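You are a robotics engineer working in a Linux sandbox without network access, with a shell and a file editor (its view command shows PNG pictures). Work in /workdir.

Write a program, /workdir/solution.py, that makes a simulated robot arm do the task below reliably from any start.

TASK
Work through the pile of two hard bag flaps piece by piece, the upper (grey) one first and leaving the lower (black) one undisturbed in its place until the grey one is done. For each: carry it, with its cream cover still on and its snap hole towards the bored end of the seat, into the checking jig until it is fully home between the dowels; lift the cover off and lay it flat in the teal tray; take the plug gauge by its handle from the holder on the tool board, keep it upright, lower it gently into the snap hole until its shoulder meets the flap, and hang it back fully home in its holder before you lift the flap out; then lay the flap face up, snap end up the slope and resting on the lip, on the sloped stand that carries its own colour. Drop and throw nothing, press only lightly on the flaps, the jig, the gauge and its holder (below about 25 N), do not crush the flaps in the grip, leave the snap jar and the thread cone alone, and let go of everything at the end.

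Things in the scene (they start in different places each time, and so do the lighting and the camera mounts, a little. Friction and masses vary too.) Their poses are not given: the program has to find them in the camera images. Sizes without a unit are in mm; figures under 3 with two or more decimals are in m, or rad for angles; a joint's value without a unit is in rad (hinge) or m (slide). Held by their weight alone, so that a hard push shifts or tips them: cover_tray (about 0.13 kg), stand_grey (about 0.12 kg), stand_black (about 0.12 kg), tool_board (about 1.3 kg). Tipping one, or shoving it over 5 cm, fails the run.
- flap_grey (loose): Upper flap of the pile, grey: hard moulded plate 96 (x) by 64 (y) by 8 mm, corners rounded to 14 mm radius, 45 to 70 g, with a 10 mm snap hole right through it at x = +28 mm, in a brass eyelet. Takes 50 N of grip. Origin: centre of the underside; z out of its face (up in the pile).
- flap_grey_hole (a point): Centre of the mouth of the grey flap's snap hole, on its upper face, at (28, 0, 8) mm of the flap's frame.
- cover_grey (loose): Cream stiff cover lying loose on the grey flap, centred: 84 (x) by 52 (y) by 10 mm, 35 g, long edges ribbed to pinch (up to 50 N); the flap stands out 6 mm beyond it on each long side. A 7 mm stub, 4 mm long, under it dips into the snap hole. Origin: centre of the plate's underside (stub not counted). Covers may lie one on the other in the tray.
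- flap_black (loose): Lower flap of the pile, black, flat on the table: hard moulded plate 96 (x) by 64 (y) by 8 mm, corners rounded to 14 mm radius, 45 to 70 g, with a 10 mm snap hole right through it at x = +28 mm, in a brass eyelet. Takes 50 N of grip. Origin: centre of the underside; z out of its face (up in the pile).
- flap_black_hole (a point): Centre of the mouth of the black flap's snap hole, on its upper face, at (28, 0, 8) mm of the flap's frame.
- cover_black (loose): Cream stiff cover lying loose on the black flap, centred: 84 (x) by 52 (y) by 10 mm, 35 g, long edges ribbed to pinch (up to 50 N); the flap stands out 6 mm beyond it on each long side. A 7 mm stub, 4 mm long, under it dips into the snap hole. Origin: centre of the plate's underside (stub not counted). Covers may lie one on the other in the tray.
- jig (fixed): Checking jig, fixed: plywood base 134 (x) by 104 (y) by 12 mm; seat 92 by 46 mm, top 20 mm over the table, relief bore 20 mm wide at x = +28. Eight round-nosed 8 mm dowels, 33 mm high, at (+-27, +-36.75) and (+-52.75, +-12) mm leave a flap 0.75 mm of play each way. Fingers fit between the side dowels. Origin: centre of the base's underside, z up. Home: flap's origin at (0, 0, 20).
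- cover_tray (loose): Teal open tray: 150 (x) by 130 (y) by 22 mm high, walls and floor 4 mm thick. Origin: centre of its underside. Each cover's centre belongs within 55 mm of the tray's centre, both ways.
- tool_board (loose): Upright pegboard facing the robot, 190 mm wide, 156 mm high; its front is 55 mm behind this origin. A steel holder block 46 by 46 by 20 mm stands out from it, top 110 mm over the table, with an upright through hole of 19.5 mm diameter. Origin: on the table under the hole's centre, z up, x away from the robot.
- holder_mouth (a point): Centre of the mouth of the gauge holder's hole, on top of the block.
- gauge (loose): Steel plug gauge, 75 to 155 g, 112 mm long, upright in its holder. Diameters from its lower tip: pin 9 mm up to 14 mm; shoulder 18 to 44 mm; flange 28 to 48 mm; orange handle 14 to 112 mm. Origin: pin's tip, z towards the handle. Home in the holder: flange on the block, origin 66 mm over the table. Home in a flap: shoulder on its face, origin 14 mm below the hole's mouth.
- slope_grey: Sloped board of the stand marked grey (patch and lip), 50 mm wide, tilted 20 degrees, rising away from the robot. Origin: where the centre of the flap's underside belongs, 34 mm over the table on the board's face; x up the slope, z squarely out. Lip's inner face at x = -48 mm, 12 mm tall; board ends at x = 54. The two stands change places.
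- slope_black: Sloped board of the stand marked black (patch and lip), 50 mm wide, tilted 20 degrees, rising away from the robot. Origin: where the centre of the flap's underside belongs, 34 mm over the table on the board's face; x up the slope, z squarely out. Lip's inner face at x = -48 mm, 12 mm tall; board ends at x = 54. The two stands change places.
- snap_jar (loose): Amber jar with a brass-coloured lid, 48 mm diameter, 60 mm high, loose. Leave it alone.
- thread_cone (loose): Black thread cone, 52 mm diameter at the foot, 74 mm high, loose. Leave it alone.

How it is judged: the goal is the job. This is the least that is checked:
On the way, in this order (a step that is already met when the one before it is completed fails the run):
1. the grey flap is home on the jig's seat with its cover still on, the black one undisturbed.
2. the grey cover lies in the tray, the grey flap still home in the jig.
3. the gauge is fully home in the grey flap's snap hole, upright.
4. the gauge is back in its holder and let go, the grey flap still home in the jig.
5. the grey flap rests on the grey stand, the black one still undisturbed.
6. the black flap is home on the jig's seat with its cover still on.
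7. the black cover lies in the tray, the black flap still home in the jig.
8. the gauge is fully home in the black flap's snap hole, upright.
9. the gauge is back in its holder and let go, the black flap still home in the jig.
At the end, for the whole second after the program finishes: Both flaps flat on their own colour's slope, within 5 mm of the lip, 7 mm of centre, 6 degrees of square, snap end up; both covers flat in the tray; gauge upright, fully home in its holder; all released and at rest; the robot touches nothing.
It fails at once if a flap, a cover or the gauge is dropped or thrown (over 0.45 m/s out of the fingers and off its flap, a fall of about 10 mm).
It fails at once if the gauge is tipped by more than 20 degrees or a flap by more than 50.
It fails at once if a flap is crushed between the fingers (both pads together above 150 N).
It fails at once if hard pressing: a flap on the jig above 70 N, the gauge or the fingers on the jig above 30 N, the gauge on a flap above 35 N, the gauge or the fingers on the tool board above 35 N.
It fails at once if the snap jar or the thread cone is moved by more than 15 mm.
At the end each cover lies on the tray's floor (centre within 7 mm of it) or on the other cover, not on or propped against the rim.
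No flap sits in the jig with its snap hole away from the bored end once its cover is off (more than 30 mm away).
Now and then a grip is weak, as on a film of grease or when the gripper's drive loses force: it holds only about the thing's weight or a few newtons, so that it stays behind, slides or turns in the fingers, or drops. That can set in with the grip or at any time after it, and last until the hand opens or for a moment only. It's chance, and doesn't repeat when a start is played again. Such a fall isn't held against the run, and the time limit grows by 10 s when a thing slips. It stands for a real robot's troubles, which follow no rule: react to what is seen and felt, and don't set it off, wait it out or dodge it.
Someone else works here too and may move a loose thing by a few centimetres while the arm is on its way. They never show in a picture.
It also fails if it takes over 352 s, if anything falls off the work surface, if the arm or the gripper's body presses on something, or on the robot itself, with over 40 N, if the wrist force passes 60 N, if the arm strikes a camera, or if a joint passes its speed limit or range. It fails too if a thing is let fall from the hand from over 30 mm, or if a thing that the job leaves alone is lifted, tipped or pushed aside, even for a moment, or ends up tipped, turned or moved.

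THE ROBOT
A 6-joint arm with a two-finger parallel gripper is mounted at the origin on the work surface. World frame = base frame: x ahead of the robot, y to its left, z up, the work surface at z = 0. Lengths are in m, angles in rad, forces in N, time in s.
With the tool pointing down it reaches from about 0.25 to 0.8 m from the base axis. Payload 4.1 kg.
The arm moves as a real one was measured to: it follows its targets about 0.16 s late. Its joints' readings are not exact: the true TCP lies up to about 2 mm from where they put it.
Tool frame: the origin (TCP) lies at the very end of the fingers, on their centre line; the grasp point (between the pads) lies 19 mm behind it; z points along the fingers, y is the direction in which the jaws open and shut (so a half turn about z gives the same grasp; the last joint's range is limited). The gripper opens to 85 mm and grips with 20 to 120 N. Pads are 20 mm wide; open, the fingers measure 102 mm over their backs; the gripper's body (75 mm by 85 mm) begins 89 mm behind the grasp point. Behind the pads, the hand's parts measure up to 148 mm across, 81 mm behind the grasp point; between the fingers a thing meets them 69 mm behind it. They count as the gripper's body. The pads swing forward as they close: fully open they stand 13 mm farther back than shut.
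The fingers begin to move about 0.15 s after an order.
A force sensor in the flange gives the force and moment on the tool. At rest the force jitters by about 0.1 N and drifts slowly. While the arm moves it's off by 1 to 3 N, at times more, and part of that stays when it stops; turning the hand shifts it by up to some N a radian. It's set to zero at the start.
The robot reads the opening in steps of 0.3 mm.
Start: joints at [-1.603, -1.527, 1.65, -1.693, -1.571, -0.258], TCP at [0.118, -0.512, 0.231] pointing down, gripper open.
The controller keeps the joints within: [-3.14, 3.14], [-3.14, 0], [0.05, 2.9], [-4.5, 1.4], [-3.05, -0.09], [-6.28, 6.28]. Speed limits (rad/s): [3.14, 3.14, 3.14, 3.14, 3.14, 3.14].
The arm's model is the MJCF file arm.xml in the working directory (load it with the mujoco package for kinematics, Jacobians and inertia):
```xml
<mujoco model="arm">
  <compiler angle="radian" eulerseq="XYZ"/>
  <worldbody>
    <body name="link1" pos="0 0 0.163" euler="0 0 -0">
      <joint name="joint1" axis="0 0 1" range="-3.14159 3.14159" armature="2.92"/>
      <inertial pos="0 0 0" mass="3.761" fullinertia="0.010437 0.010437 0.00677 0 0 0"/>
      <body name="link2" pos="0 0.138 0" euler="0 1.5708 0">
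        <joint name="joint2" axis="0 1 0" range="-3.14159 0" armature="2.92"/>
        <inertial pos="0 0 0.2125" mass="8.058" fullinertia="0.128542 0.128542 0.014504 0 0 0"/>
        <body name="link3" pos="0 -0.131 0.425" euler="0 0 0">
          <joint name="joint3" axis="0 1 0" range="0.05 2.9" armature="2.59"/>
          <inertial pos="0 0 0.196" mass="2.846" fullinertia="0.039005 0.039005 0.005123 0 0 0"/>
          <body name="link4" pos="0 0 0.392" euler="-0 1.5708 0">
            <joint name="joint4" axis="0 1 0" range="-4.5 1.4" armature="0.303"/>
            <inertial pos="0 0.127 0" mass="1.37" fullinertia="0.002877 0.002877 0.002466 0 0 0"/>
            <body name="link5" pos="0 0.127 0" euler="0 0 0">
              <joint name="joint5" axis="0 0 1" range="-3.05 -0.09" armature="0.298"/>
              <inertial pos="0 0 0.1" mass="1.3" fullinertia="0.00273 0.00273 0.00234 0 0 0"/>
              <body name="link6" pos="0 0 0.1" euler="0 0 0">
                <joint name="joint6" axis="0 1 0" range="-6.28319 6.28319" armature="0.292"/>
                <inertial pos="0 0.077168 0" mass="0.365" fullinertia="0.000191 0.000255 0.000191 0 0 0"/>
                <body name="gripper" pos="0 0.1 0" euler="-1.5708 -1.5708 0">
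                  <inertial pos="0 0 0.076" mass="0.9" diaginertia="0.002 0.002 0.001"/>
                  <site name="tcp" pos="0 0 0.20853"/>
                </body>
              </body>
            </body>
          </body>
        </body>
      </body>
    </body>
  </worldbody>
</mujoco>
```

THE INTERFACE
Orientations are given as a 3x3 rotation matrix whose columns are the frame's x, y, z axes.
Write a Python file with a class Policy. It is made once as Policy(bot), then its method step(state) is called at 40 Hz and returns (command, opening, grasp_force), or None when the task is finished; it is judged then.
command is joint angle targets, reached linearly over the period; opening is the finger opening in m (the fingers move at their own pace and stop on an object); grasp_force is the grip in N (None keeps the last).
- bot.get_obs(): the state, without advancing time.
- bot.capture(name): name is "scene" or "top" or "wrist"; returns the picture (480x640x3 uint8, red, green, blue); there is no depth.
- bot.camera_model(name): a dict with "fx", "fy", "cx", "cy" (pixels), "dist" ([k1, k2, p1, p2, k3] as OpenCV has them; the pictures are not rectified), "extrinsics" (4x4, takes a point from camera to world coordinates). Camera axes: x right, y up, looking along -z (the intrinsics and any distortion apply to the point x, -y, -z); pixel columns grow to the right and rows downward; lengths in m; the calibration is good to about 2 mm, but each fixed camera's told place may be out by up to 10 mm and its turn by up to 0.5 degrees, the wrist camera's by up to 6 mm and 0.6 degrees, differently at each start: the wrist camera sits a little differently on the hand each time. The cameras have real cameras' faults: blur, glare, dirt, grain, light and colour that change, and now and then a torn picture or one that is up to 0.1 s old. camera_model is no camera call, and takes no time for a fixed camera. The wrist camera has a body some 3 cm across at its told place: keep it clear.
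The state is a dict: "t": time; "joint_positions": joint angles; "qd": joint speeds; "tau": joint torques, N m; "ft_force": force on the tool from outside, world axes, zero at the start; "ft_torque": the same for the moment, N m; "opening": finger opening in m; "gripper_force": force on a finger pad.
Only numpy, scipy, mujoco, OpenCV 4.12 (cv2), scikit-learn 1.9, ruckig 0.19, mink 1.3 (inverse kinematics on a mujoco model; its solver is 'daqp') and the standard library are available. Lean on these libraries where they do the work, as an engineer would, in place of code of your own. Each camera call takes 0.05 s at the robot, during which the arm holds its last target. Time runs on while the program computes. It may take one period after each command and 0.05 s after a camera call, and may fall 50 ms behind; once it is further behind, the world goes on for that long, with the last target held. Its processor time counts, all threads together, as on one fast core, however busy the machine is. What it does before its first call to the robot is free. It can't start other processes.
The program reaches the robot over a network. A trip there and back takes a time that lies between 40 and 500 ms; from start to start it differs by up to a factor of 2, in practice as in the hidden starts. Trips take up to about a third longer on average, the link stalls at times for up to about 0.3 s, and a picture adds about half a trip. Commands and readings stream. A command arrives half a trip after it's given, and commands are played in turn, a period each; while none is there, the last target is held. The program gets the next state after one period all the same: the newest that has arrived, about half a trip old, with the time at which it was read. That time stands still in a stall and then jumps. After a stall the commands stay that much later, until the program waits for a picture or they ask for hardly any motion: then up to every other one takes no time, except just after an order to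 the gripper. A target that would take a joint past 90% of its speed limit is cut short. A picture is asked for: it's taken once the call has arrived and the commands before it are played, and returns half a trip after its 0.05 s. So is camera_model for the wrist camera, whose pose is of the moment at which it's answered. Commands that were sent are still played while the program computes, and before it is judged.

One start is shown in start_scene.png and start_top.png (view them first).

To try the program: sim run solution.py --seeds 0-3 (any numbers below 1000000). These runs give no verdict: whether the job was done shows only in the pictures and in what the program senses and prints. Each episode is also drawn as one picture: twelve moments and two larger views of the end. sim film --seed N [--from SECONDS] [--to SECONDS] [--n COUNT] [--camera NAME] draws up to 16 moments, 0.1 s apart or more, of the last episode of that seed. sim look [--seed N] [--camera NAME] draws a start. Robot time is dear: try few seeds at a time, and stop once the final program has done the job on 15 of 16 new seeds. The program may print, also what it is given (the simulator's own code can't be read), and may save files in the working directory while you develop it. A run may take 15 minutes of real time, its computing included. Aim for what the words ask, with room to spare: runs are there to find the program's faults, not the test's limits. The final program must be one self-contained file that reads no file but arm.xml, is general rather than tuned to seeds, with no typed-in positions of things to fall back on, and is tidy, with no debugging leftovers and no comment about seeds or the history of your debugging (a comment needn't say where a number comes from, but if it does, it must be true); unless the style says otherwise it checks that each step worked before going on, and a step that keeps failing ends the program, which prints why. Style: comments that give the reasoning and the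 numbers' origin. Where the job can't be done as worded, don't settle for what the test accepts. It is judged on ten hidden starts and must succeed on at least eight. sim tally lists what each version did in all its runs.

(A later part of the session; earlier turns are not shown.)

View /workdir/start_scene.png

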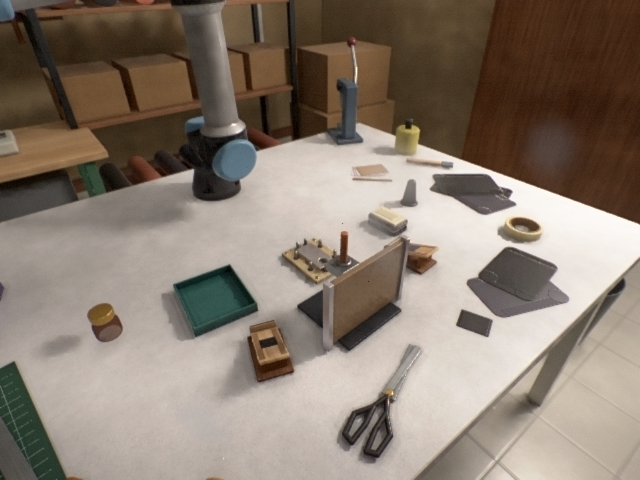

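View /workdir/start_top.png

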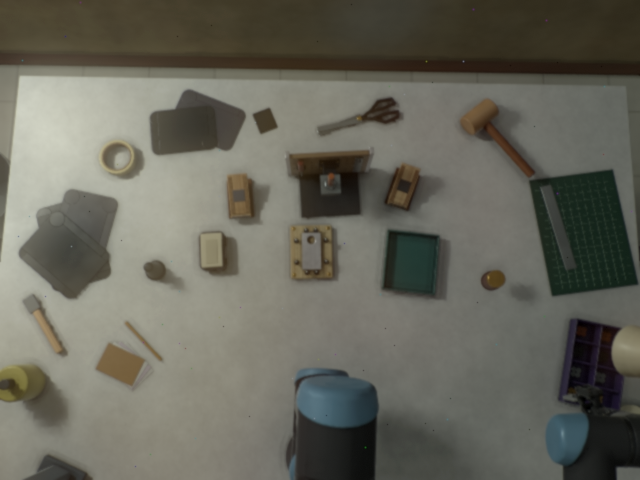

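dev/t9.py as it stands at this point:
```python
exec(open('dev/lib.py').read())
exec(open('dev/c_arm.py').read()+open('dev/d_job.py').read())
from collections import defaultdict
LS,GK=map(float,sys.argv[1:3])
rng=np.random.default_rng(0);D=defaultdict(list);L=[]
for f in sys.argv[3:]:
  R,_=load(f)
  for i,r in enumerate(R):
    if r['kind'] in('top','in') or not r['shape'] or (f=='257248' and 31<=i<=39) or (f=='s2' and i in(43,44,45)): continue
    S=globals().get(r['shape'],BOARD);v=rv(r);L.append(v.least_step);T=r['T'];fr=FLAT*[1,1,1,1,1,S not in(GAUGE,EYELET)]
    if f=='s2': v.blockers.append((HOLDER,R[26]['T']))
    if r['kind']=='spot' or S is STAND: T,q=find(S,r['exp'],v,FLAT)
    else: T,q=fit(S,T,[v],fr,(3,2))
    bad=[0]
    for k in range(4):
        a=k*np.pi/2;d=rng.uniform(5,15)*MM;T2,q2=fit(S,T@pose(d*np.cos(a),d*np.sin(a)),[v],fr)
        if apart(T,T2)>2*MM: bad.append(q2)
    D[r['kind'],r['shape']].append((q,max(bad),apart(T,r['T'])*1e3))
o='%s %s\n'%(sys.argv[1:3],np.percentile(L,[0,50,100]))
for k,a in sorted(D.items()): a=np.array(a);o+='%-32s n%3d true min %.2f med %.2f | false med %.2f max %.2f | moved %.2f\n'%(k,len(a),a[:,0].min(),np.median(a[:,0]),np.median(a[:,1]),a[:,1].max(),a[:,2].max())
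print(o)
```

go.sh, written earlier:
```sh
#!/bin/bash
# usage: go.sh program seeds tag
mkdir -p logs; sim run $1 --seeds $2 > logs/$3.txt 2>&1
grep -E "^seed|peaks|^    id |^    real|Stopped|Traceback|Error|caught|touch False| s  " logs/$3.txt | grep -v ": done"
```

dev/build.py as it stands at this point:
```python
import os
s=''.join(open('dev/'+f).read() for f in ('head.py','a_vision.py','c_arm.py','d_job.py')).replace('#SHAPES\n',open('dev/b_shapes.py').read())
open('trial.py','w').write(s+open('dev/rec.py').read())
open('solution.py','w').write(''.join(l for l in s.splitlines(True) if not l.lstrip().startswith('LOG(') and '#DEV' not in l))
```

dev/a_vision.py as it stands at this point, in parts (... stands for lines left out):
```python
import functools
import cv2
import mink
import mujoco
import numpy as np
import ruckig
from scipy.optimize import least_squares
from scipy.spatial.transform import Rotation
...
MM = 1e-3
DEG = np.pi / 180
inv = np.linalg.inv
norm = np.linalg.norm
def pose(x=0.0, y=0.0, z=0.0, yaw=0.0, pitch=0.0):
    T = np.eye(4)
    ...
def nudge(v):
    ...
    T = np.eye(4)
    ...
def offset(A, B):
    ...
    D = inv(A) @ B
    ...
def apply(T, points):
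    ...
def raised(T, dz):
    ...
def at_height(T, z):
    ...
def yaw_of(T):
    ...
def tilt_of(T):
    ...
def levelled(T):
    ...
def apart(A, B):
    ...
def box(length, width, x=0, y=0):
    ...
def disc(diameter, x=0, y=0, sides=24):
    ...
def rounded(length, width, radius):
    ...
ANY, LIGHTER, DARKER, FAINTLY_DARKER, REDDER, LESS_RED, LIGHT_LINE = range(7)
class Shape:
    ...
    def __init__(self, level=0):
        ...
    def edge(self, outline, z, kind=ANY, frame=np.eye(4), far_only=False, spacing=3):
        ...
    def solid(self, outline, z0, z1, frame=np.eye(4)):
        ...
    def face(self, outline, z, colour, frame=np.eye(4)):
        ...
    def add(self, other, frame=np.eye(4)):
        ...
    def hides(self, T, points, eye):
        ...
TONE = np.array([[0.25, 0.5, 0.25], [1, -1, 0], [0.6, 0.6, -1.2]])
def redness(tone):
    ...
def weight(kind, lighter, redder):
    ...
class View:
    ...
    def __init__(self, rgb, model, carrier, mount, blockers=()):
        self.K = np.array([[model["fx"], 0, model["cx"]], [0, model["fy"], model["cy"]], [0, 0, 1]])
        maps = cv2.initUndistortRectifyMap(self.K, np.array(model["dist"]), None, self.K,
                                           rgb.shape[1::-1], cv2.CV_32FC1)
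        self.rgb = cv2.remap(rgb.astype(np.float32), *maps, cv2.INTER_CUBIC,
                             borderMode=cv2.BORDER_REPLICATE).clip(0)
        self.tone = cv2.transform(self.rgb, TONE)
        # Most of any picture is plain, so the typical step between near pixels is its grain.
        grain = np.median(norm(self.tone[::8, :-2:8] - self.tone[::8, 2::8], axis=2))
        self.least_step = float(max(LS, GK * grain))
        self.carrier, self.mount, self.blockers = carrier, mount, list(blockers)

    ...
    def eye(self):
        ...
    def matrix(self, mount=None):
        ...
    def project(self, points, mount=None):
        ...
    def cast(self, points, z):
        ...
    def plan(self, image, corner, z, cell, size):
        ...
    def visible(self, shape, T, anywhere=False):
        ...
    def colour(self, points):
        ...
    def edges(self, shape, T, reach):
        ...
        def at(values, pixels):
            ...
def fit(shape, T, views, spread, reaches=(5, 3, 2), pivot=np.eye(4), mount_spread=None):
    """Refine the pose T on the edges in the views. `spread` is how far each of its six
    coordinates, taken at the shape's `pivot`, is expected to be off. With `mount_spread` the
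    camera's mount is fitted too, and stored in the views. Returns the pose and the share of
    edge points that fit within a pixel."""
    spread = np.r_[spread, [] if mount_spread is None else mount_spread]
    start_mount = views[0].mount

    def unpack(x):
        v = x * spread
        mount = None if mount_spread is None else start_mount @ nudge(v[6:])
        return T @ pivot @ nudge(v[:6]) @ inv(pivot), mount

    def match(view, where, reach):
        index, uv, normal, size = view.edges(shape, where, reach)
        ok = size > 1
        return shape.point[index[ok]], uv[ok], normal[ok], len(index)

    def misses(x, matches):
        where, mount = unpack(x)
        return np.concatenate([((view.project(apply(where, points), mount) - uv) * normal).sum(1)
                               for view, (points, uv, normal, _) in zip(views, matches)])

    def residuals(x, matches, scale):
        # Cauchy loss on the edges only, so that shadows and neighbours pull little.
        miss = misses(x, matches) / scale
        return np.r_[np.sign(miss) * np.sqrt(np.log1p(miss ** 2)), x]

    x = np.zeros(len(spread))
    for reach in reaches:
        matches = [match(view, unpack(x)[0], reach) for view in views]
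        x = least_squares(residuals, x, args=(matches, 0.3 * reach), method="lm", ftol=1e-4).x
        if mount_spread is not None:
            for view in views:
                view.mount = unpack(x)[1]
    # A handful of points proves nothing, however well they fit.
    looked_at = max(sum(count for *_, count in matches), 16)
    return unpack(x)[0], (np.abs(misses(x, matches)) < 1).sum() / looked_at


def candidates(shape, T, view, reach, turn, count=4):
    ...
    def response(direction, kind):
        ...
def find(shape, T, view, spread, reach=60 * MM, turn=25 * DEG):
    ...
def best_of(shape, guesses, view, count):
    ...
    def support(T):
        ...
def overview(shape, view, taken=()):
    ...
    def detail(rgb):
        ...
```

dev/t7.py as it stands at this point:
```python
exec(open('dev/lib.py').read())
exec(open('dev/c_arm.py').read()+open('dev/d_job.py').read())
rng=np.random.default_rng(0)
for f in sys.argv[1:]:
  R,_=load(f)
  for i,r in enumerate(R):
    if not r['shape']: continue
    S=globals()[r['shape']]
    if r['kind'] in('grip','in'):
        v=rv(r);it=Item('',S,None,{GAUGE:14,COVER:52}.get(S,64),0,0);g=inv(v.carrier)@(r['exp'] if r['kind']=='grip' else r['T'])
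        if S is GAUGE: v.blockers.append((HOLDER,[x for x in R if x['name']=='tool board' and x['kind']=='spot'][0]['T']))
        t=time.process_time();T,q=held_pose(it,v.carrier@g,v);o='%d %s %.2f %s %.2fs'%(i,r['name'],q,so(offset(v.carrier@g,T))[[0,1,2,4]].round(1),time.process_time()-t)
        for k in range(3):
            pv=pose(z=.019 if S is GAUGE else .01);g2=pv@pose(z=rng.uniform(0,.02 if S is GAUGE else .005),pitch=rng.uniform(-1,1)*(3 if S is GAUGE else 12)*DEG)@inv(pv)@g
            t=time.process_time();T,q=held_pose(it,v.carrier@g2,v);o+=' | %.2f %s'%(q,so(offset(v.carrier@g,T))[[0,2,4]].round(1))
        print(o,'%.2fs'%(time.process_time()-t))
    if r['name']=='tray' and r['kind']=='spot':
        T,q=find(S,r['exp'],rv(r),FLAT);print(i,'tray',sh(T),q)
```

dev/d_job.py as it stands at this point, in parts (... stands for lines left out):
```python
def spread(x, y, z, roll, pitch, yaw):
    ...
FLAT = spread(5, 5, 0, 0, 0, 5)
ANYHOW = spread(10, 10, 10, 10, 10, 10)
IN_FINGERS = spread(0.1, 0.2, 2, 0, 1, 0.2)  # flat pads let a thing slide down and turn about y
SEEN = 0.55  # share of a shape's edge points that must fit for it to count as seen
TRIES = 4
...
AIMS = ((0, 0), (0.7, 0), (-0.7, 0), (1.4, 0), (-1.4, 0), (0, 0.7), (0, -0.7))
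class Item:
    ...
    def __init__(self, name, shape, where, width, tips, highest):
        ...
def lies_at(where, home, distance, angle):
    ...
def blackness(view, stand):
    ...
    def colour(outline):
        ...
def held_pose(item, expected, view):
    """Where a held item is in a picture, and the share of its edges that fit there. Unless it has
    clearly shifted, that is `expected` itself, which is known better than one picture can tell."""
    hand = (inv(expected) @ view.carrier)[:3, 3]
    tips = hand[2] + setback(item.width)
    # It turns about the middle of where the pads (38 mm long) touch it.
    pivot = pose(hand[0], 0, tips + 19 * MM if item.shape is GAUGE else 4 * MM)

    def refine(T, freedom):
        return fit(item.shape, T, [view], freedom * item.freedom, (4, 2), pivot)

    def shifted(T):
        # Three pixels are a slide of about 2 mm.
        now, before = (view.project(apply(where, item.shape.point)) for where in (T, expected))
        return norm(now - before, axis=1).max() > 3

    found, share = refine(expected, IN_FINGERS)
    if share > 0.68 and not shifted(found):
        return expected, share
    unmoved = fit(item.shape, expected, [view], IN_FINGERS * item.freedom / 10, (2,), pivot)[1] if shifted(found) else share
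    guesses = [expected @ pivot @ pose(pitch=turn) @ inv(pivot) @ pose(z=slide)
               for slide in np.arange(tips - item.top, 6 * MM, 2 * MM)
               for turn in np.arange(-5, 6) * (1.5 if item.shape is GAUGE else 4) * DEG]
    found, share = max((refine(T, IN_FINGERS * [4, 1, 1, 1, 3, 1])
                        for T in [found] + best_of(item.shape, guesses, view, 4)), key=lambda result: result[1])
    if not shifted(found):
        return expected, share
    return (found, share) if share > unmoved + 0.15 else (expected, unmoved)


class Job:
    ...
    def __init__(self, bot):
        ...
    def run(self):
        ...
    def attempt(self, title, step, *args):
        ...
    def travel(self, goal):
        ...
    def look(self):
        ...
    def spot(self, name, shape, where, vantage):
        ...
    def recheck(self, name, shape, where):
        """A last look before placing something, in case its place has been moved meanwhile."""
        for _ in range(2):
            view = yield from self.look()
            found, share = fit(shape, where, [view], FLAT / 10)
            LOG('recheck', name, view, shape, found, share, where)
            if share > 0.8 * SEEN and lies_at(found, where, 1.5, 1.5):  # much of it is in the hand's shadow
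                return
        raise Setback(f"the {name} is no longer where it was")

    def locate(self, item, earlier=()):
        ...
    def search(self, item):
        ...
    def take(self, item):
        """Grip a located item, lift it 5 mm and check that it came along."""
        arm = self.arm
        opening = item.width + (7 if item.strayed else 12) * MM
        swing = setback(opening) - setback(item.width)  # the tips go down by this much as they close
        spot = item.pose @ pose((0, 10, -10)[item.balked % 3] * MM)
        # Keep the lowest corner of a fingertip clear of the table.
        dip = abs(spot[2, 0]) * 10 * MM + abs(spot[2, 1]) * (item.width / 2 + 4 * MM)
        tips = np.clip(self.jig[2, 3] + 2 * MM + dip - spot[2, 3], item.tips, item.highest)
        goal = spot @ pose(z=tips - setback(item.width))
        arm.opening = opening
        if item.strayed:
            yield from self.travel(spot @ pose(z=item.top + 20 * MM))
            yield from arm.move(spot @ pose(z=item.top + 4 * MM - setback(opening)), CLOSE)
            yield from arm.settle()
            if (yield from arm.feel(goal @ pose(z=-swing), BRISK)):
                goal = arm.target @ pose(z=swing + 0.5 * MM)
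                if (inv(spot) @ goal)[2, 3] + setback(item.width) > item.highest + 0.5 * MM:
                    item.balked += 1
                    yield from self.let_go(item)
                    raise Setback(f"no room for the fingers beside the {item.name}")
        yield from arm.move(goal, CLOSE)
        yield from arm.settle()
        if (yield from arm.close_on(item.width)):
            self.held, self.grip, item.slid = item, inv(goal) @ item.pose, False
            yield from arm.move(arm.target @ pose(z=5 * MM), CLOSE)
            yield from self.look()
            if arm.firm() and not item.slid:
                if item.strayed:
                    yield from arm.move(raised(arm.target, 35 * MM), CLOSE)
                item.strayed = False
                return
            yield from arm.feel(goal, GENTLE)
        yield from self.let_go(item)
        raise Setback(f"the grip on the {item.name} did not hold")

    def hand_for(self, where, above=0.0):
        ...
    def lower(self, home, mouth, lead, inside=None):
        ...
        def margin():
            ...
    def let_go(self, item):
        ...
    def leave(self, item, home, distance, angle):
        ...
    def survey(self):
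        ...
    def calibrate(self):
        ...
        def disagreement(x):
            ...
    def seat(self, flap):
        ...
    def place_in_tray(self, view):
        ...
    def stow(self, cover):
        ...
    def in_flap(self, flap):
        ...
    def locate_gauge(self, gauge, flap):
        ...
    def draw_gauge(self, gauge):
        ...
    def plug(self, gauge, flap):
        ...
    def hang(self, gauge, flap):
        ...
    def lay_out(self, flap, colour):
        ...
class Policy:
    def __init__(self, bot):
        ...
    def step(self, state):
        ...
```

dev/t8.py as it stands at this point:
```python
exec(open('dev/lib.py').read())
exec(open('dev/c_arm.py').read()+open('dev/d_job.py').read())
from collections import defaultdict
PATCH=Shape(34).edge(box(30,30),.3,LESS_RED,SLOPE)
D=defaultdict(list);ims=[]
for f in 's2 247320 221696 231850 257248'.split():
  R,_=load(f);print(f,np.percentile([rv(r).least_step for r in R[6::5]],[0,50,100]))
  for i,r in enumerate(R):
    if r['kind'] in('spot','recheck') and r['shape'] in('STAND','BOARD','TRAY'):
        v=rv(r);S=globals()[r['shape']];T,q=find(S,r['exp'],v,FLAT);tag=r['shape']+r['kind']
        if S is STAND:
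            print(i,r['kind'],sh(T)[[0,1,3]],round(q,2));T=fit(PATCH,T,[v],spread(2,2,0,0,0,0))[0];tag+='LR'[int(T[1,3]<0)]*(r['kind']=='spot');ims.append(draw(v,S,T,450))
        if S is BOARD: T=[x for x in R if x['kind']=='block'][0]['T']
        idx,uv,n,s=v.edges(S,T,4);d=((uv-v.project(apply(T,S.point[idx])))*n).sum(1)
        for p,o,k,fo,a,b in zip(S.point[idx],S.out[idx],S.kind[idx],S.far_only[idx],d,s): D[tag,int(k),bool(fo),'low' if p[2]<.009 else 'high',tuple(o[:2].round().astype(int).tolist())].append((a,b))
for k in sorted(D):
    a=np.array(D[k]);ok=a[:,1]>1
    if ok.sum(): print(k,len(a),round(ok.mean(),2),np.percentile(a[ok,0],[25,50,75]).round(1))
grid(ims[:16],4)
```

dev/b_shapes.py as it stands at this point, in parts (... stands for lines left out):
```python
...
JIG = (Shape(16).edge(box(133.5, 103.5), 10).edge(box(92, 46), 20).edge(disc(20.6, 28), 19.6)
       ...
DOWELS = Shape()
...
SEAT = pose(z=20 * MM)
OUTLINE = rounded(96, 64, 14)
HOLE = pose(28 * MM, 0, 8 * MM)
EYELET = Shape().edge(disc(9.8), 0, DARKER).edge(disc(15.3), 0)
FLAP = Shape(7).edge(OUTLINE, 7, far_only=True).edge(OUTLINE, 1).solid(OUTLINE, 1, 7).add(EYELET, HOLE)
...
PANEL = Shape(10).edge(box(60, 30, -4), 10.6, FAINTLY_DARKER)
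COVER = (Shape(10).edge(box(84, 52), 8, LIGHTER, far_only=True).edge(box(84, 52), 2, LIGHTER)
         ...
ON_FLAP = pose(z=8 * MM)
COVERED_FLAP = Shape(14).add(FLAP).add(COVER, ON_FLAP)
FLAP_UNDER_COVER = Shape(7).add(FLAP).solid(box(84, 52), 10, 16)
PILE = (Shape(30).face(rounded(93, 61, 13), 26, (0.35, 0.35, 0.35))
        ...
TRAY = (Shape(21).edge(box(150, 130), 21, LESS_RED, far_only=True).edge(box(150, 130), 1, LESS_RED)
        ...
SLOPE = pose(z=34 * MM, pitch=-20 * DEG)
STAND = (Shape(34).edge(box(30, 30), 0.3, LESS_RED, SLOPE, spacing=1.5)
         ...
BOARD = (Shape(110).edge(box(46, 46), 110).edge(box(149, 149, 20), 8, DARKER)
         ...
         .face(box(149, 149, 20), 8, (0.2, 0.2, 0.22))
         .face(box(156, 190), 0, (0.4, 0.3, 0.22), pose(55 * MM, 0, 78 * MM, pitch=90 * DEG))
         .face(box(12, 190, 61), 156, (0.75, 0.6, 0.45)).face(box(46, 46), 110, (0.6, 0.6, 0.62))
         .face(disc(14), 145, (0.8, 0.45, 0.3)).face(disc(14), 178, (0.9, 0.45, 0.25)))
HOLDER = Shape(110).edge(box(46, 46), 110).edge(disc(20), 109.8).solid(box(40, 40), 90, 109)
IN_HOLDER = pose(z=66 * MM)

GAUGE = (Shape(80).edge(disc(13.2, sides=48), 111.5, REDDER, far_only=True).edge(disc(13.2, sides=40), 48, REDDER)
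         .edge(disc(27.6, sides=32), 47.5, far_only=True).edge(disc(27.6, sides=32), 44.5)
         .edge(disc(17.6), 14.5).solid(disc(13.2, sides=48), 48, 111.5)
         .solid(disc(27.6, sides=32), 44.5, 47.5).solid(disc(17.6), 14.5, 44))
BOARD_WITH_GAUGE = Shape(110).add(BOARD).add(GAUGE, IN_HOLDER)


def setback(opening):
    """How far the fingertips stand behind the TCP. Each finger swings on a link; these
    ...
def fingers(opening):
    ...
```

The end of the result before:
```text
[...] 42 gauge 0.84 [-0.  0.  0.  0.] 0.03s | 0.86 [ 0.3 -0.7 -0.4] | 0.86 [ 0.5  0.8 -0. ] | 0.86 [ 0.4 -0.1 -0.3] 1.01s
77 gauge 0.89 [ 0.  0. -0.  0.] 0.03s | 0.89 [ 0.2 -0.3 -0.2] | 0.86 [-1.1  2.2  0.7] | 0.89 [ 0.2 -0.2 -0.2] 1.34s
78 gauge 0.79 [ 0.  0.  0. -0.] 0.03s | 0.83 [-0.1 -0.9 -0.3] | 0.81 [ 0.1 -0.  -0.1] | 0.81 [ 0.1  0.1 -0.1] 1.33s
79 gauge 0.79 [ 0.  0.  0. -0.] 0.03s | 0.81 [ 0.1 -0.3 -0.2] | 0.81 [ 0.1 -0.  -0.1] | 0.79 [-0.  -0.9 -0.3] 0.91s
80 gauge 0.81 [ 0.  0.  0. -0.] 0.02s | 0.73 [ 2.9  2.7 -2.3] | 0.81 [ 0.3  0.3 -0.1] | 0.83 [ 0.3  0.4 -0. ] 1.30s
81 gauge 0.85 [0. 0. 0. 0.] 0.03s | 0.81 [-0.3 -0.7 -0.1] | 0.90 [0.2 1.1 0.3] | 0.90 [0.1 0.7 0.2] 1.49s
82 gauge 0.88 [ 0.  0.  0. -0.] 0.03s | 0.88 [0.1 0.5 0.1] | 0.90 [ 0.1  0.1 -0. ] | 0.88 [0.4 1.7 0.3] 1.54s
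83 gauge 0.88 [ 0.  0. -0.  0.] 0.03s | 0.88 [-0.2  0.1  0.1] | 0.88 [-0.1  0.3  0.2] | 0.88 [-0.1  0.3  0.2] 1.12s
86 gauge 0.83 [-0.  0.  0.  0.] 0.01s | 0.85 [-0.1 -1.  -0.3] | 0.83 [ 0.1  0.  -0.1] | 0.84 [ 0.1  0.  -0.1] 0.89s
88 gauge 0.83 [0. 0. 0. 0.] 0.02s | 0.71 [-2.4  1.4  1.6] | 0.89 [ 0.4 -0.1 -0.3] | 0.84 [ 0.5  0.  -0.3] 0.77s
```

```bash
cd /workdir; python - <<'E'
exec(open('dev/ed.py').read())
sub('a_vision.py',"normal[ok], len(index)\n","normal[ok], normal\n",
"""    # A handful of points proves nothing, however well they fit.
    looked_at = max(sum(count for *_, count in matches), 16)
    return unpack(x)[0], (np.abs(misses(x, matches)) < 1).sum() / looked_at
""","""    # An outline that is out along its own length still fits on two sides, so the share is the
    # geometric mean of those in two directions. The added unit matrix discounts a mere few points.
    sought = np.vstack([normals for *_, normals in matches])
    met = np.vstack([normals for _, _, normals, _ in matches])[np.abs(misses(x, matches)) < 1.2]
    share = np.sqrt(abs(np.linalg.det(met.T @ met)) / np.linalg.det(sought.T @ sought + np.eye(2)))
    return unpack(x)[0], share
""","max(LS, GK * grain)","max(6, 2.2 * grain)","\nLS,GK=7,2\n","","fit within a pixel","fit to about a pixel")
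s=open('dev/d_job.py').read()
a=s.index('    if share > 0.68 and not shifted');b=s.index('    if not shifted(found):\n        return expected')
s=s[:a]+'''    if share > 0.62 and not shifted(found):
        return expected, share
    unmoved = refine(expected, IN_FINGERS / 50)[1] if shifted(found) else share
    # The gauge hangs below the pads and hardly turns; a plate is balanced between them.
    notch = (1.5 if item.shape is GAUGE else 4) * DEG
    slid = [expected @ pose(z=slide) for slide in np.arange(tips - item.top, 6 * MM, 2 * MM)]
    about = expected @ pivot
    turned = [about @ pose(pitch=n * notch) @ inv(about) @ T for T in slid for n in range(-5, 6) if n]
    guesses = [found] + best_of(item.shape, slid, view, 2) + best_of(item.shape, turned, view, 3)
    found, share = max((refine(T, IN_FINGERS * [4, 1, 1, 1, 2, 1]) for T in guesses),
                       key=lambda result: result[1] - 0.04 * abs(offset(expected, result[0])[4]) / notch)
'''+s[b:]
open('dev/d_job.py','w').write(s)
sub('t7.py',"(3 if S is GAUGE","(.7 if S is GAUGE","0,.02 if","0,.012 if")
E
export OPENBLAS_NUM_THREADS=1; F="s2 247320 221696 231850 257248"; python dev/t9.py 7 2 $F & python dev/t7.py 257248 | grep -v "^3[2-7] " > logs/t7.txt & python dev/t7.py 221696  > logs/t7b.txt; wait; cat logs/t7.txt logs/t7b.txt
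```

```text
['7', '2'] [6.    6.    7.099]
('block', 'HOLDER')              n  8 true min 0.62 med 0.69 | false med 0.50 max 0.58 | moved 0.28
('cal', 'JIG')                   n 30 true min 0.84 med 0.92 | false med 0.55 max 0.64 | moved 0.01
('confirm', 'COVER')             n 10 true min 0.75 med 0.88 | false med 0.38 max 0.43 | moved 0.04
('confirm', 'COVERED_FLAP')      n 10 true min 0.77 med 0.88 | false med 0.46 max 0.52 | moved 0.02
('confirm', 'FLAP')              n  9 true min 0.73 med 0.86 | false med 0.43 max 0.53 | moved 0.03
('confirm', 'GAUGE')             n 10 true min 0.82 med 0.86 | false med 0.37 max 0.46 | moved 0.14
('grip', 'COVER')                n 32 true min 0.66 med 0.87 | false med 0.39 max 0.53 | moved 0.45
('grip', 'COVERED_FLAP')         n 21 true min 0.65 med 0.78 | false med 0.40 max 0.49 | moved 0.28
('grip', 'FLAP')                 n 47 true min 0.76 med 0.86 | false med 0.40 max 0.50 | moved 0.33
('grip', 'GAUGE')                n 79 true min 0.65 med 0.80 | false med 0.37 max 0.70 | moved 0.46
('hole', 'EYELET')               n  8 true min 0.92 med 0.96 | false med 0.24 max 0.28 | moved 0.04
('locate', 'COVER')              n 13 true min 0.79 med 0.92 | false med 0.43 max 0.49 | moved 0.10
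('locate', 'COVERED_FLAP')       n 11 true min 0.74 med 0.88 | false med 0.44 max 0.50 | moved 0.09
('locate', 'FLAP')               n 17 true min 0.78 med 0.83 | false med 0.43 max 0.53 | moved 0.23
('locate', 'GAUGE')              n 12 true min 0.86 med 0.88 | false med 0.32 max 0.57 | moved 0.19
('near', 'STAND')                n  1 true min 0.89 med 0.89 | false med 0.02 max 0.02 | moved 0.29
('other', 'COVER')               n  4 true min 0.65 med 0.74 | false med 0.44 max 0.61 | moved 0.04
('recheck', 'BOARD')             n  8 true min 0.89 med 0.94 | false med 0.72 max 0.76 | moved 0.55
('recheck', 'STAND')             n 14 true min 0.86 med 0.87 | false med 0.37 max 0.57 | moved 6.82
('recheck', 'TRAY')              n  8 true min 0.80 med 0.95 | false med 0.39 max 0.67 | moved 0.06
('spot', 'BOARD')                n  8 true min 0.78 med 0.84 | false med 0.60 max 0.71 | moved 0.55
('spot', 'BOARD_WITH_GAUGE')     n 11 true min 0.78 med 0.83 | false med 0.45 max 0.66 | moved 0.38
('spot', 'COVER')                n  2 true min 0.93 med 0.94 | false med 0.52 max 0.61 | moved 0.00
('spot', 'COVERED_FLAP')         n 11 true min 0.80 med 0.85 | false med 0.39 max 0.48 | moved 0.01
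('spot', 'EMPTY_BOARD')          n  2 true min 0.80 med 0.80 | false med 0.59 max 0.59 | moved 0.52
('spot', 'FLAP')                 n 14 true min 0.87 med 0.96 | false med 0.47 max 0.52 | moved 0.02
('spot', 'STAND')                n 12 true min 0.83 med 0.95 | false med 0.34 max 0.37 | moved 8.32
('spot', 'TRAY')                 n 12 true min 0.93 med 0.98 | false med 0.21 max 0.57 | moved 0.02

14 grey flap 0.73 [ 0.  0.  0. -0.] 0.03s | 0.72 [ 0.2 -0.3 -0.6] | 0.73 [-0.6 -0.4  1.3] | 0.73 [-0.1  0.4  0.6] 1.07s
15 grey flap 0.68 [0. 0. 0. 0.] 0.03s | 0.67 [0.  0.7 0.3] | 0.66 [0.  0.7 0.3] | 0.67 [-0.3  0.2  0.8] 0.99s
18 grey cover 0.83 [ 0. -0.  0. -0.] 0.02s | 0.82 [-0.1 -0.1  1.1] | 0.86 [-0.3 -0.7  1.5] | 0.87 [-0.5 -1.1  1.7] 0.49s
19 grey cover 0.74 [0. 0. 0. 0.] 0.04s | 0.74 [ 0.3  1.5 -1.9] | 0.75 [ 0.3 -0.2 -0.8] | 0.75 [ 0.1 -0.6 -0.4] 0.45s
20 tray [ 473.374 -243.269   -0.273   -1.602    0.       0.   ] 0.9835768982502252
21 grey cover 0.82 [0. 0. 0. 0.] 0.04s | 0.82 [0.1 0.5 1. ] | 0.63 [-1.7  5.2 11.5] | 0.82 [-0.1  0.1  1.4] 0.59s
28 gauge 0.71 [ 0. -0.  0. -0.] 0.03s | 0.71 [ 0.8  0.8 -0.5] | 0.69 [-0.5  1.6  0.3] | 0.73 [ 0.8  0.8 -0.5] 0.93s
29 gauge 0.75 [-0.  0.  0.  0.] 0.02s | 0.75 [-0.1 -0.1 -0. ] | 0.78 [-0.2 -0.4 -0.1] | 0.78 [-0.1 -0.3 -0.1] 1.28s
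30 gauge 0.67 [ 0.  0.  0. -0.] 0.02s | 0.67 [-0.3 -0.5 -0. ] | 0.70 [-0.2 -0.   0. ] | 0.70 [-0.2  0.1  0.1] 0.86s
31 gauge 0.63 [ 0. -0.  0. -0.] 0.84s | 0.67 [-0.7  1.   0.5] | 0.71 [ 0.   0.1 -0. ] | 0.63 [-0.1 -0.4 -0.1] 0.86s
38 gauge 0.76 [0. 0. 0. 0.] 0.02s | 0.77 [-0.2 -0.4 -0. ] | 0.78 [-0.7  0.2  0.5] | 0.77 [-0.2 -0.4  0. ] 0.95s
39 gauge 0.78 [ 0. -0.  0.  0.] 0.01s | 0.65 [-1.   1.8  0.7] | 0.80 [-0.4 -0.3  0.2] | 0.78 [-0.3  0.3  0.3] 0.85s
41 gauge 0.76 [0. 0. 0. 0.] 0.02s | 0.80 [ 0.1 -0.2 -0. ] | 0.82 [-0.1  0.   0.1] | 0.80 [ 0.1 -0.2 -0. ] 1.49s
42 gauge 0.86 [0. 0. 0. 0.] 0.03s | 0.86 [-0.5  0.5  0.3] | 0.86 [-0.1 -0.1  0.1] | 0.86 [-0.1 -0.1  0.1] 1.90s
45 gauge 0.81 [-0.  -0.  -5.7 -0.1] 1.36s | 0.82 [-0.  -5.8 -0.2] | 0.82 [ 0.1 -5.2 -0. ] | 0.82 [ 0.1 -5.2 -0. ] 1.82s
47 gauge 0.69 [-0.  0.  0.  0.] 0.02s | 0.84 [-1.8 -0.7  1.2] | 0.81 [0.1 0.3 0.1] | 0.81 [ 0.1 -0.3 -0.1] 0.72s
50 grey flap 0.84 [ 0.  0.  0. -0.] 0.02s | 0.82 [-0.3 -0.5  1.3] | 0.82 [-0.3 -0.5  1.2] | 0.84 [-0.3 -0.4  1.2] 0.57s
51 grey flap 0.81 [ 0. -0.  0. -0.] 0.02s | 0.81 [-0.  -0.3  0.9] | 0.81 [-0.1 -0.3  0.9] | 0.81 [-0.  -0.2  0.9] 0.57s
53 grey flap 0.79 [-0.  0.  0.  0.] 0.02s | 0.77 [ 1. -1. -3.] | 0.63 [-0.   2.8  2.3] | 0.77 [-0.1 -0.4  1.1] 0.69s
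55 grey flap 0.77 [0. 0. 0. 0.] 0.02s | 0.76 [-0.  -0.1  1. ] | 0.76 [ 0.  -0.1  1. ] | 0.76 [ 0.  -0.1  1. ] 0.48s
59 black flap 0.73 [ 0. -0.  0. -0.] 0.02s | 0.75 [ 0.4  0.  -0.8] | 0.74 [-0.1  0.3  0.7] | 0.74 [-0.1  0.3  0.7] 0.76s
60 black flap 0.68 [-0.  0.  0. -0.] 0.02s | 0.70 [0.2 0.6 0.2] | 0.71 [0.2 0.6 0.2] | 0.70 [0.1 0.5 0.3] 0.79s
63 black cover 0.94 [ 0.  0.  0. -0.] 0.02s | 0.87 [-0.6 -1.5  1.7] | 0.94 [-0.1 -0.4  0.9] | 0.63 [-1.3  1.4  8.7] 0.02s
64 black cover 0.68 [ 0.  0.  0. -0.] 0.02s | 0.68 [ 0.1 -1.1 -0.2] | 0.68 [-0.1 -1.4  0.1] | 0.68 [ 0.3 -0.5 -0.5] 0.36s
65 tray [ 473.373 -243.136   -0.273   -1.584    0.       0.   ] 0.9835775800127311
67 black cover 0.86 [ 0.  0.  0. -0.] 0.02s | 0.86 [0.  0.  1.1] | 0.86 [-0.  -0.   1.1] | 0.86 [0.  0.1 1. ] 0.52s
74 gauge 0.68 [0. 0. 0. 0.] 0.02s | 0.78 [ 1.8  2.4 -1.2] | 0.66 [-0.3  1.7  0.2] | 0.78 [ 1.8  2.4 -1.2] 0.91s
75 gauge 0.80 [ 0.  0.  0. -0.] 0.01s | 0.80 [ 0.1  0.2 -0.2] | 0.81 [ 0.1  0.  -0.3] | 0.83 [ 0.1  0.3 -0.2] 0.73s
76 gauge 0.90 [ 0.  0.  0. -0.] 0.01s | 0.62 [ 0.8  6.3 -0.6] | 0.90 [ 0.1  0.1 -0. ] | 0.89 [-0.6  0.1  0.4] 0.02s
77 gauge 0.82 [ 0.  0.  0. -0.] 0.02s | 0.87 [0.2 0.7 0.1] | 0.86 [ 0.2  0.3 -0.1] | 0.87 [ 0.2  0.3 -0. ] 0.87s
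78 gauge 0.90 [0. 0. 0. 0.] 0.01s | 0.90 [0.1 0.4 0. ] | 0.90 [0.1 0.2 0. ] | 0.90 [0.1 0.3 0. ] 0.89s
79 gauge 0.82 [-0.  0.  0. -0.] 0.02s | 0.81 [ 0.2  2.1 -0.2] | 0.82 [-0.5  0.8  0.3] | 0.79 [ 0.2  1.1 -0.1] 0.01s
80 gauge 0.85 [0. 0. 0. 0.] 0.01s | 0.88 [0.1 0.8 0. ] | 0.88 [-0.   0.3 -0.1] | 0.88 [0.2 1.2 0.1] 0.96s
83 gauge 0.78 [0. 0. 0. 0.] 0.02s | 0.78 [ 0.9  0.9 -0.6] | 0.81 [ 0.1  0.1 -0.3] | 0.83 [ 0.1  0.1 -0.3] 1.00s
85 gauge 0.76 [-0.  0.  0.  0.] 0.02s | 0.78 [ 0.3  0.3 -0.1] | 0.78 [ 0.2  0.2 -0.1] | 0.77 [-1.1  0.3  0.6] 0.90s
88 black flap 0.87 [ 0. -0. -0.  0.] 0.03s | 0.83 [-0.   0.5  1.9] | 0.81 [-0.3 -0.7  1.2] | 0.81 [-0.2 -0.6  1.2] 0.52s
89 black flap 0.75 [0. 0. 0. 0.] 0.02s | 0.77 [0.5 0.7 0.1] | 0.77 [0.3 0.5 0.2] | 0.77 [0.4 0.5 0.2] 0.62s
91 black flap 0.84 [ 0. -0.  0. -0.] 0.02s | 0.85 [0.4 0.4 0.2] | 0.84 [0.3 0.3 0.3] | 0.89 [0.2 0.  0.5] 0.50s
93 black flap 0.80 [ 0. -0. -0.  0.] 0.02s | 0.84 [0.2 0.2 0.5] | 0.83 [ 0.1 -0.   0.7] | 0.80 [-0.  -0.3  0.9] 0.73s
14 grey flap 0.83 [ 0.3 -0.  -4.3 -0.4] 1.46s | 0.83 [ 0.3 -4.2 -0.5] | 0.83 [ 0.3 -4.2 -0.6] | 0.83 [ 0.4 -4.2 -0.5] 1.53s
17 grey flap 0.74 [ 0. -0. -0. -0.] 0.04s | 0.75 [ 0.3  0.2 -0.5] | 0.75 [ 0.4  0.3 -0.7] | 0.74 [ 0.3  0.2 -0.6] 1.63s
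18 grey flap 0.81 [ 0. -0.  0.  0.] 0.04s | 0.81 [ 0.4  0.3 -0.5] | 0.81 [ 0.4  0.3 -0.5] | 0.81 [ 0.4  0.4 -0.5] 1.36s
21 grey cover 0.95 [ 0. -0.  0. -0.] 0.03s | 0.95 [ 0.3  1.5 -1.9] | 0.95 [-0.1 -0.8  0.5] | 0.91 [-0.3 -1.3  0.9] 0.61s
22 grey cover 0.81 [-0.  0.  0.  0.] 0.04s | 0.82 [ 0.  -0.5  1. ] | 0.82 [-0.1 -0.8  1.2] | 0.82 [-0.1 -0.7  1.1] 0.45s
23 tray [ 487.098 -268.347   -0.269    7.059    0.       0.   ] 0.9831958273988664
24 grey cover 0.89 [0. 0. 0. 0.] 0.02s | 0.89 [ 0.1 -0.1  1.1] | 0.89 [-0.  -0.5  1.3] | 0.89 [ 0.1 -0.1  1.1] 0.37s
31 gauge 0.88 [0. 0. 0. 0.] 0.02s | 0.88 [ 0.1  0.  -0.1] | 0.88 [ 0.2  0.3 -0. ] | 0.88 [ 0.2  0.3 -0. ] 0.85s
32 gauge 0.89 [-0.  0.  0.  0.] 0.02s | 0.89 [-0.1 -0.6 -0.2] | 0.89 [ 0.  -0.4 -0.2] | 0.89 [ 0.  -0.3 -0.2] 1.07s
33 gauge 0.83 [ 0. -0. -0. -0.] 0.02s | 0.83 [-0.7  1.   0.5] | 0.85 [-0.5  0.1  0.3] | 0.82 [-0.4  0.4  0.3] 1.19s
34 gauge 0.80 [-0. -0.  0.  0.] 0.02s | 0.67 [ 0.7  4.  -0.5] | 0.80 [ 0.3  0.3 -0.1] | 0.69 [ 0.9  2.8 -0.6] 0.03s
35 gauge 0.86 [ 0. -0.  0. -0.] 0.02s | 0.88 [0.1 0.5 0.1] | 0.86 [-0.2  1.1  0.1] | 0.86 [0.  0.3 0.1] 1.01s
36 gauge 0.86 [0. 0. 0. 0.] 0.02s | 0.88 [0.1 0.4 0. ] | 0.88 [0.1 0.4 0.1] | 0.88 [0.1 0.2 0. ] 1.06s
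37 gauge 0.86 [ 0. -0.  0. -0.] 0.02s | 0.86 [-0.2  0.1  0.1] | 0.86 [-0.2 -0.1  0.1] | 0.86 [-0.2  0.1  0.1] 1.05s
40 gauge 0.87 [-0.  0.  0. -0.] 0.02s | 0.87 [ 0.  -0.4 -0.2] | 0.87 [ 0.  -0.4 -0.2] | 0.87 [ 0.1 -0.3 -0.2] 0.77s
42 gauge 0.91 [-0.  0.  0.  0.] 0.03s | 0.89 [ 0.5  0.1 -0.2] | 0.91 [ 0.5  0.  -0.3] | 0.89 [-0.5  1.4  0.3] 0.02s
45 grey flap 0.85 [0. 0. 0. 0.] 0.03s | 0.79 [-1.1  2.9  7.4] | 0.83 [-0.2 -0.4  0.8] | 0.78 [-1.   3.   7.1] 0.77s
46 grey flap 0.83 [ 0.  0.  0. -0.] 0.03s | 0.84 [-0.2 -0.3  0.9] | 0.84 [-0.2 -0.4  0.9] | 0.84 [-0.3 -0.5  1. ] 0.50s
48 grey flap 0.89 [ 0. -0.  0. -0.] 0.02s | 0.88 [-0.3 -0.5  1.2] | 0.88 [-0.   1.3  0.9] | 0.88 [-0.3 -0.6  1.2] 0.49s
50 grey flap 0.88 [ 0. -0.  0. -0.] 0.02s | 0.87 [-0.3 -0.6  1.2] | 0.84 [-0.4 -0.7  1.2] | 0.84 [-0.4 -0.7  1.2] 0.57s
52 grey flap 0.85 [0. 0. 0. 0.] 0.02s | 0.85 [-0.2 -0.3  0.9] | 0.85 [-0.2 -0.4  0.9] | 0.85 [-0.2 -0.4  0.9] 0.65s
54 grey flap 0.88 [ 0.  0.  0. -0.] 0.03s | 0.86 [-0.3 -0.6  1.2] | 0.86 [-0.3 -0.6  1.2] | 0.84 [-0.4 -0.7  1.2] 0.67s
56 grey flap 0.91 [ 0. -0.  0.  0.] 0.03s | 0.91 [-0.3 -0.6  1.2] | 0.91 [-0.2 -0.5  1.1] | 0.91 [-0.2 -0.5  1.1] 0.53s
60 black flap 0.80 [-0. -0.  0. -0.] 0.02s | 0.81 [ 0.2  0.1 -0.3] | 0.80 [ 0.2  0.1 -0.2] | 0.79 [ 0.2 -0.  -0.1] 1.15s
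61 black flap 0.78 [ 0.  0.  0. -0.] 0.02s | 0.78 [ 0.3  0.1 -0.5] | 0.78 [ 0.3  0.1 -0.5] | 0.78 [ 0.3  0.1 -0.5] 1.01s
64 black cover 0.93 [0. 0. 0. 0.] 0.03s | 0.93 [-0.1 -0.3  0.6] | 0.93 [-0.  -0.2  0.6] | 0.62 [-1.2  2.2  7.9] 0.02s
66 black cover 0.93 [0. 0. 0. 0.] 0.03s | 0.93 [-0.1 -0.7  0.6] | 0.90 [-0.2 -0.9  0.8] | 0.87 [-0.3 -1.3  1.2] 0.42s
67 black cover 0.72 [ 0.  0. -0. -0.] 0.02s | 0.72 [ 0.1 -0.3  0.9] | 0.72 [ 0.  -0.4  0.9] | 0.73 [-0.1 -0.6  1.1] 0.40s
68 tray [ 487.042 -268.074   -0.269    7.093    0.       0.   ] 0.9831701185390378
70 black cover 0.89 [ 0.  0. -0. -0.] 0.02s | 0.89 [ 0.  -0.2  1.2] | 0.89 [0.2 0.3 0.8] | 0.89 [-0.  -0.2  1.2] 0.36s
77 gauge 0.88 [ 0.  0. -0.  0.] 0.01s | 0.88 [0.2 0.5 0. ] | 0.88 [ 0.1  0.2 -0.1] | 0.88 [ 0.1 -0.  -0.1] 0.70s
78 gauge 0.89 [ 0.  0.  0. -0.] 0.02s | 0.89 [-0.  -0.4 -0.2] | 0.89 [-0.1 -0.5 -0.2] | 0.89 [-0.  -0.3 -0.1] 0.82s
79 gauge 0.81 [ 0.  0.  0. -0.] 0.02s | 0.85 [ 0.3  0.1 -0.2] | 0.81 [-0.3  1.7  0.2] | 0.85 [ 0.3  0.1 -0.2] 0.77s
80 gauge 0.78 [ 0.  0.  0. -0.] 0.02s | 0.83 [ 0.2  0.1 -0.1] | 0.81 [ 0.2  0.2 -0.1] | 0.78 [ 0.3  0.1 -0.2] 1.07s
81 gauge 0.90 [0. 0. 0. 0.] 0.02s | 0.90 [0.  0.5 0.2] | 0.90 [0.  0.5 0.2] | 0.90 [-0.6  0.1  0.4] 0.02s
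82 gauge 0.88 [ 0.  0.  0. -0.] 0.02s | 0.88 [0.1 0.4 0.1] | 0.88 [0.1 0.3 0. ] | 0.88 [0.1 0.4 0.1] 0.87s
83 gauge 0.91 [ 0.  0. -0.  0.] 0.01s | 0.91 [-0.2  0.1  0.1] | 0.89 [-0.2  0.1  0.1] | 0.91 [-0.2  0.   0.1] 0.91s
86 gauge 0.87 [-0.  0.  0.  0.] 0.02s | 0.87 [ 0.  -0.4 -0.2] | 0.87 [-0.5  0.8  0.3] | 0.87 [ 0.2  1.1 -0.1] 0.01s
88 gauge 0.87 [0. 0. 0. 0.] 0.02s | 0.91 [ 0.5  0.4 -0.2] | 0.89 [ 0.5  0.2 -0.2] | 0.91 [ 0.5  0.3 -0.2] 0.95s
91 black flap 0.84 [-0.3  0.1 -4.9  1. ] 0.47s | 0.83 [-0.4 -5.1  1.1] | 0.84 [-0.3 -4.8  0.9] | 0.83 [-0.4 -5.1  1. ] 0.64s
93 black flap 0.77 [-0.  0.  0. -0.] 0.03s | 0.74 [ 0.8 -1.5 -3.1] | 0.78 [-0.4 -0.8  1.1] | 0.76 [-0.9  2.9  7. ] 0.69s
94 black flap 0.82 [-0. -0.  0. -0.] 0.02s | 0.80 [-0.   0.5  1.9] | 0.78 [ 0.3  0.8 -0.1] | 0.79 [ 0.3  0.8 -0.1] 0.55s
96 black flap 0.93 [ 0.  0.  0. -0.] 0.02s | 0.91 [0.2 0.2 0.2] | 0.94 [0.1 0.  0.3] | 0.67 [-0.   4.1  2.5] 0.03s
98 black flap 0.94 [-0. -0.  0. -0.] 0.03s | 0.91 [0.2 0.2 0.3] | 0.89 [0.2 0.3 0.3] | 0.94 [ 0.  -0.   0.5] 0.77s
```

```bash
cd /workdir; python - <<'E'
exec(open('dev/ed.py').read())
sub('b_shapes.py',"edge(disc(13.2, sides=48), 111.5","edge(disc(13.2, sides=80), 111.5","solid(disc(13.2, sides=48), 48","solid(disc(13.2, sides=40), 48")
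sub('d_job.py',"share > 0.62 and","share > 0.72 and",
"""            if share > 0.8 * SEEN and lies_at(found, where, 1.5, 1.5):  # much of it is in the hand's shadow
""","""            rival = find(shape, where, view, FLAT, 40 * MM, 10 * DEG)[1]
            if share > max(SEEN, rival - 0.1) and lies_at(found, where, 2, 2):
""",
"""            yield from arm.feel(goal, GENTLE)
""","""            if offset(item.pose, arm.target @ self.grip)[2] > 1 * MM:  # else it never left its place
                yield from arm.feel(goal, BRISK)
""")
E
python dev/build.py
cat > dev/inj.py <<'E'

PLAN={219820:[('seat',130),('stow',-110),('lay',250)],234756:[('seat',55),('stow',-225),('lay',60)],247320:[('seat',20),('stow',-175),('hang',0),('lay',150)],221696:[('seat',75),('stow',-30),('plug',0),('lay',-1)]}
_Q=Policy
_att=Job.attempt
def _a(s,title,step,*a):
    s.title=title
    if 'black' in title and not globals().get('FULL'): raise Setback('test over')
    yield from _att(s,title,step,*a)
Job.attempt=_a
class Policy(_Q):
    def __init__(s,bot): super().__init__(bot); s.plan=list(PLAN[s.id]); s.n=0
    def step(s,st):
        r=super().step(st);j=s.job
        if r is None: return r
        if s.plan and j.held:
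            k,d=s.plan[0];H=s.arm.target;y=(H[1,3]-j.jig[1,3])*1e3;G=H@j.grip
            hit={'seat':lambda:j.title.startswith('seat') and y<d,'stow':lambda:j.title.startswith('stow') and y<d,'stow2':lambda:j.title.startswith('stow the bl') and y<d,
              'lay':lambda:j.title.startswith('lay') and (abs(y)>d if d>0 else tilt_of(H)>.3 and apart(G,j.stands['grey'])<.008),
              'plug':lambda:j.title.startswith('gauge') and G[2,3]<.031,'hang':lambda:j.title.startswith('hang') and apart(G,j.board)<.001 and G[2,3]<.11,
              'fall':lambda:j.title.startswith('gauge') and apart(G,j.board)>d*MM}[k]()
            if hit: print('%.1f s  INJECT'%st['t'],k,d); s.plan.pop(0); s.n=14; s.w=j.held.width+.004
        if s.n: s.n-=1; return r[0],s.w,r[2]
        return r
E
cat trial.py dev/inj.py > inject.py; mkdir -p data/a; cp data/run_2*.pkl data/a/; dev/go.sh inject.py 1-4 b; grep search logs/b.txt
```

```text
seed 1: ran (207.63 s, 10.47 s of it while the program computed)
  peaks (forces smoothed over 0.04 s; joint_speed as a share of its limit): {'wrist_N': 12.96, 'joint_speed': 0.63}
    id 219820
    31.0 s  INJECT seat 130
     33.5 s  seat the grey flap: the grey flap slipped out of the fingers
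    81.8 s  INJECT stow -110
     84.3 s  stow the grey cover: the grey cover slipped out of the fingers
    174.2 s  INJECT lay 250
    176.8 s  lay out the grey flap: the grey flap slipped out of the fingers
    Stopped: test over
    real 480
seed 2: stopped at 39.45 s: the force at the wrist passed 60 N (39.45 s, 3.88 s of it while the program computed)
  peaks (forces smoothed over 0.04 s; joint_speed as a share of its limit): {'wrist_N': 60.62, 'joint_speed': 0.61}
    id 234756
     28.4 s  the grey flap has shifted in the fingers
     30.5 s  seat the grey flap: the grip on the grey flap did not hold
    38.7 s  INJECT seat 55
seed 3: ran (102.47 s, 9.32 s of it while the program computed)
  peaks (forces smoothed over 0.04 s; joint_speed as a share of its limit): {'wrist_N': 33.46, 'joint_speed': 0.63}; upsets: ['cover_tray was moved 25 mm at 3.0 s']
    id 247320
    30.7 s  INJECT seat 20
     33.3 s  seat the grey flap: the grey flap slipped out of the fingers
     59.7 s  seat the grey flap: the grip on the grey flap did not hold
     79.0 s  seat the grey flap: no room for the fingers beside the grey flap
    100.9 s  seat the grey flap: the grip on the grey flap did not hold
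    Stopped: could not seat the grey flap in 4 tries
    real 251
seed 4: ran (53.79 s, 11.78 s of it while the program computed)
  peaks (forces smoothed over 0.04 s; joint_speed as a share of its limit): {'wrist_N': 9.78, 'joint_speed': 0.62}
    id 221696
    30.7 s  INJECT seat 75
     33.1 s  seat the grey flap: the grey flap slipped out of the fingers
     39.2 s  seat the grey flap: cannot find where the grey flap went
     45.6 s  seat the grey flap: cannot find where the grey flap went
     51.8 s  seat the grey flap: cannot find where the grey flap went
    Stopped: could not seat the grey flap in 4 tries
    real 122
seed 1 drawn, picture: /workdir/pics/film_26_1.png
seed 2 drawn, picture: /workdir/pics/film_26_2.png
seed 3 drawn, picture: /workdir/pics/film_26_3.png
seed 4 drawn, picture: /workdir/pics/film_26_4.png
        15  35.0 search grey flap 0.68 [477.13  89.03   3.57  -4.72] [-11.81  73.82   3.83  -0.45  -5.02   3.13]
        16  39.0 search2 grey flap 0.85 [474.64  93.2    2.82  -0.54] [-14.85  77.61   3.08   0.49  -3.67   7.34]
        22  86.0 search grey cover 0.86 [ 468.66 -144.98    1.52  -50.79] [-59.1   28.16   1.78   3.57  -6.69  20.46]
        23  89.4 search2 grey cover 0.88 [ 468.62 -144.92    1.1   -50.42] [-59.18  28.14   1.36   3.32  -6.25  20.82]
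        49 178.3 search grey flap 0.91 [563.79 303.23  -0.17  -0.96] [-26.64   0.47   0.1   -1.58  -0.05  -0.98]
        50 181.1 search2 grey flap 0.95 [563.86 303.18  -0.    -0.96] [-26.56   0.41   0.26  -1.62   0.03  -0.98]
        15  34.8 search grey flap 0.67 [471.18  18.3   26.07   6.18] [ 1.54  2.91 26.35 15.89 -0.96 12.6 ]
        16  38.5 search2 grey flap 0.90 [471.24  25.6   26.05  -6.18] [ 0.82 10.18 26.32 14.79 -2.35  0.26]
        17  61.6 search grey flap 0.66 [476.07  19.58  20.37 -18.63] [  5.44  -5.47  20.64  17.57   0.79 -12.76]
        18  65.6 search2 grey flap 0.69 [477.84  13.49  20.33  -6.31] [  7.86 -11.34  20.6   18.97   2.94  -0.62]
        19  80.9 search grey flap 0.76 [477.98  12.8   19.91  -5.29] [ 0.22 -0.66 20.19 16.69  4.67  0.35]
        20  84.2 search2 grey flap 0.63 [470.9    6.7   20.42  -5.67] [-6.15 -7.5  20.7  17.03  4.24  0.02]
        15  34.8 search grey flap 0.48 [495.04  55.28  26.24  15.25] [19.95 17.89 26.52  3.28 28.05  1.27]
        16  38.9 search2 grey flap 0.36 [488.88  55.28  27.03  13.44] [13.95 19.26 27.31  3.47 34.25 -0.66]
        17  41.3 search grey flap 0.52 [474.71  39.38  20.35  11.21] [-3.43  6.95 20.63 -3.9  -0.47 -1.78]
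        18  45.3 search2 grey flap 0.39 [465.19  36.19  19.39  17.51] [-13.42   5.98  19.67  -0.99  -0.73   4.53]
        19  47.5 search grey flap 0.50 [485.46  27.27  22.6   16.65] [  4.33  -7.26  22.88 -36.72   1.03   4.29]
        20  51.5 search2 grey flap 0.52 [481.16  26.85  26.79  14.12] [  0.04  -6.7   27.07 -45.99  -2.91   0.05]
```

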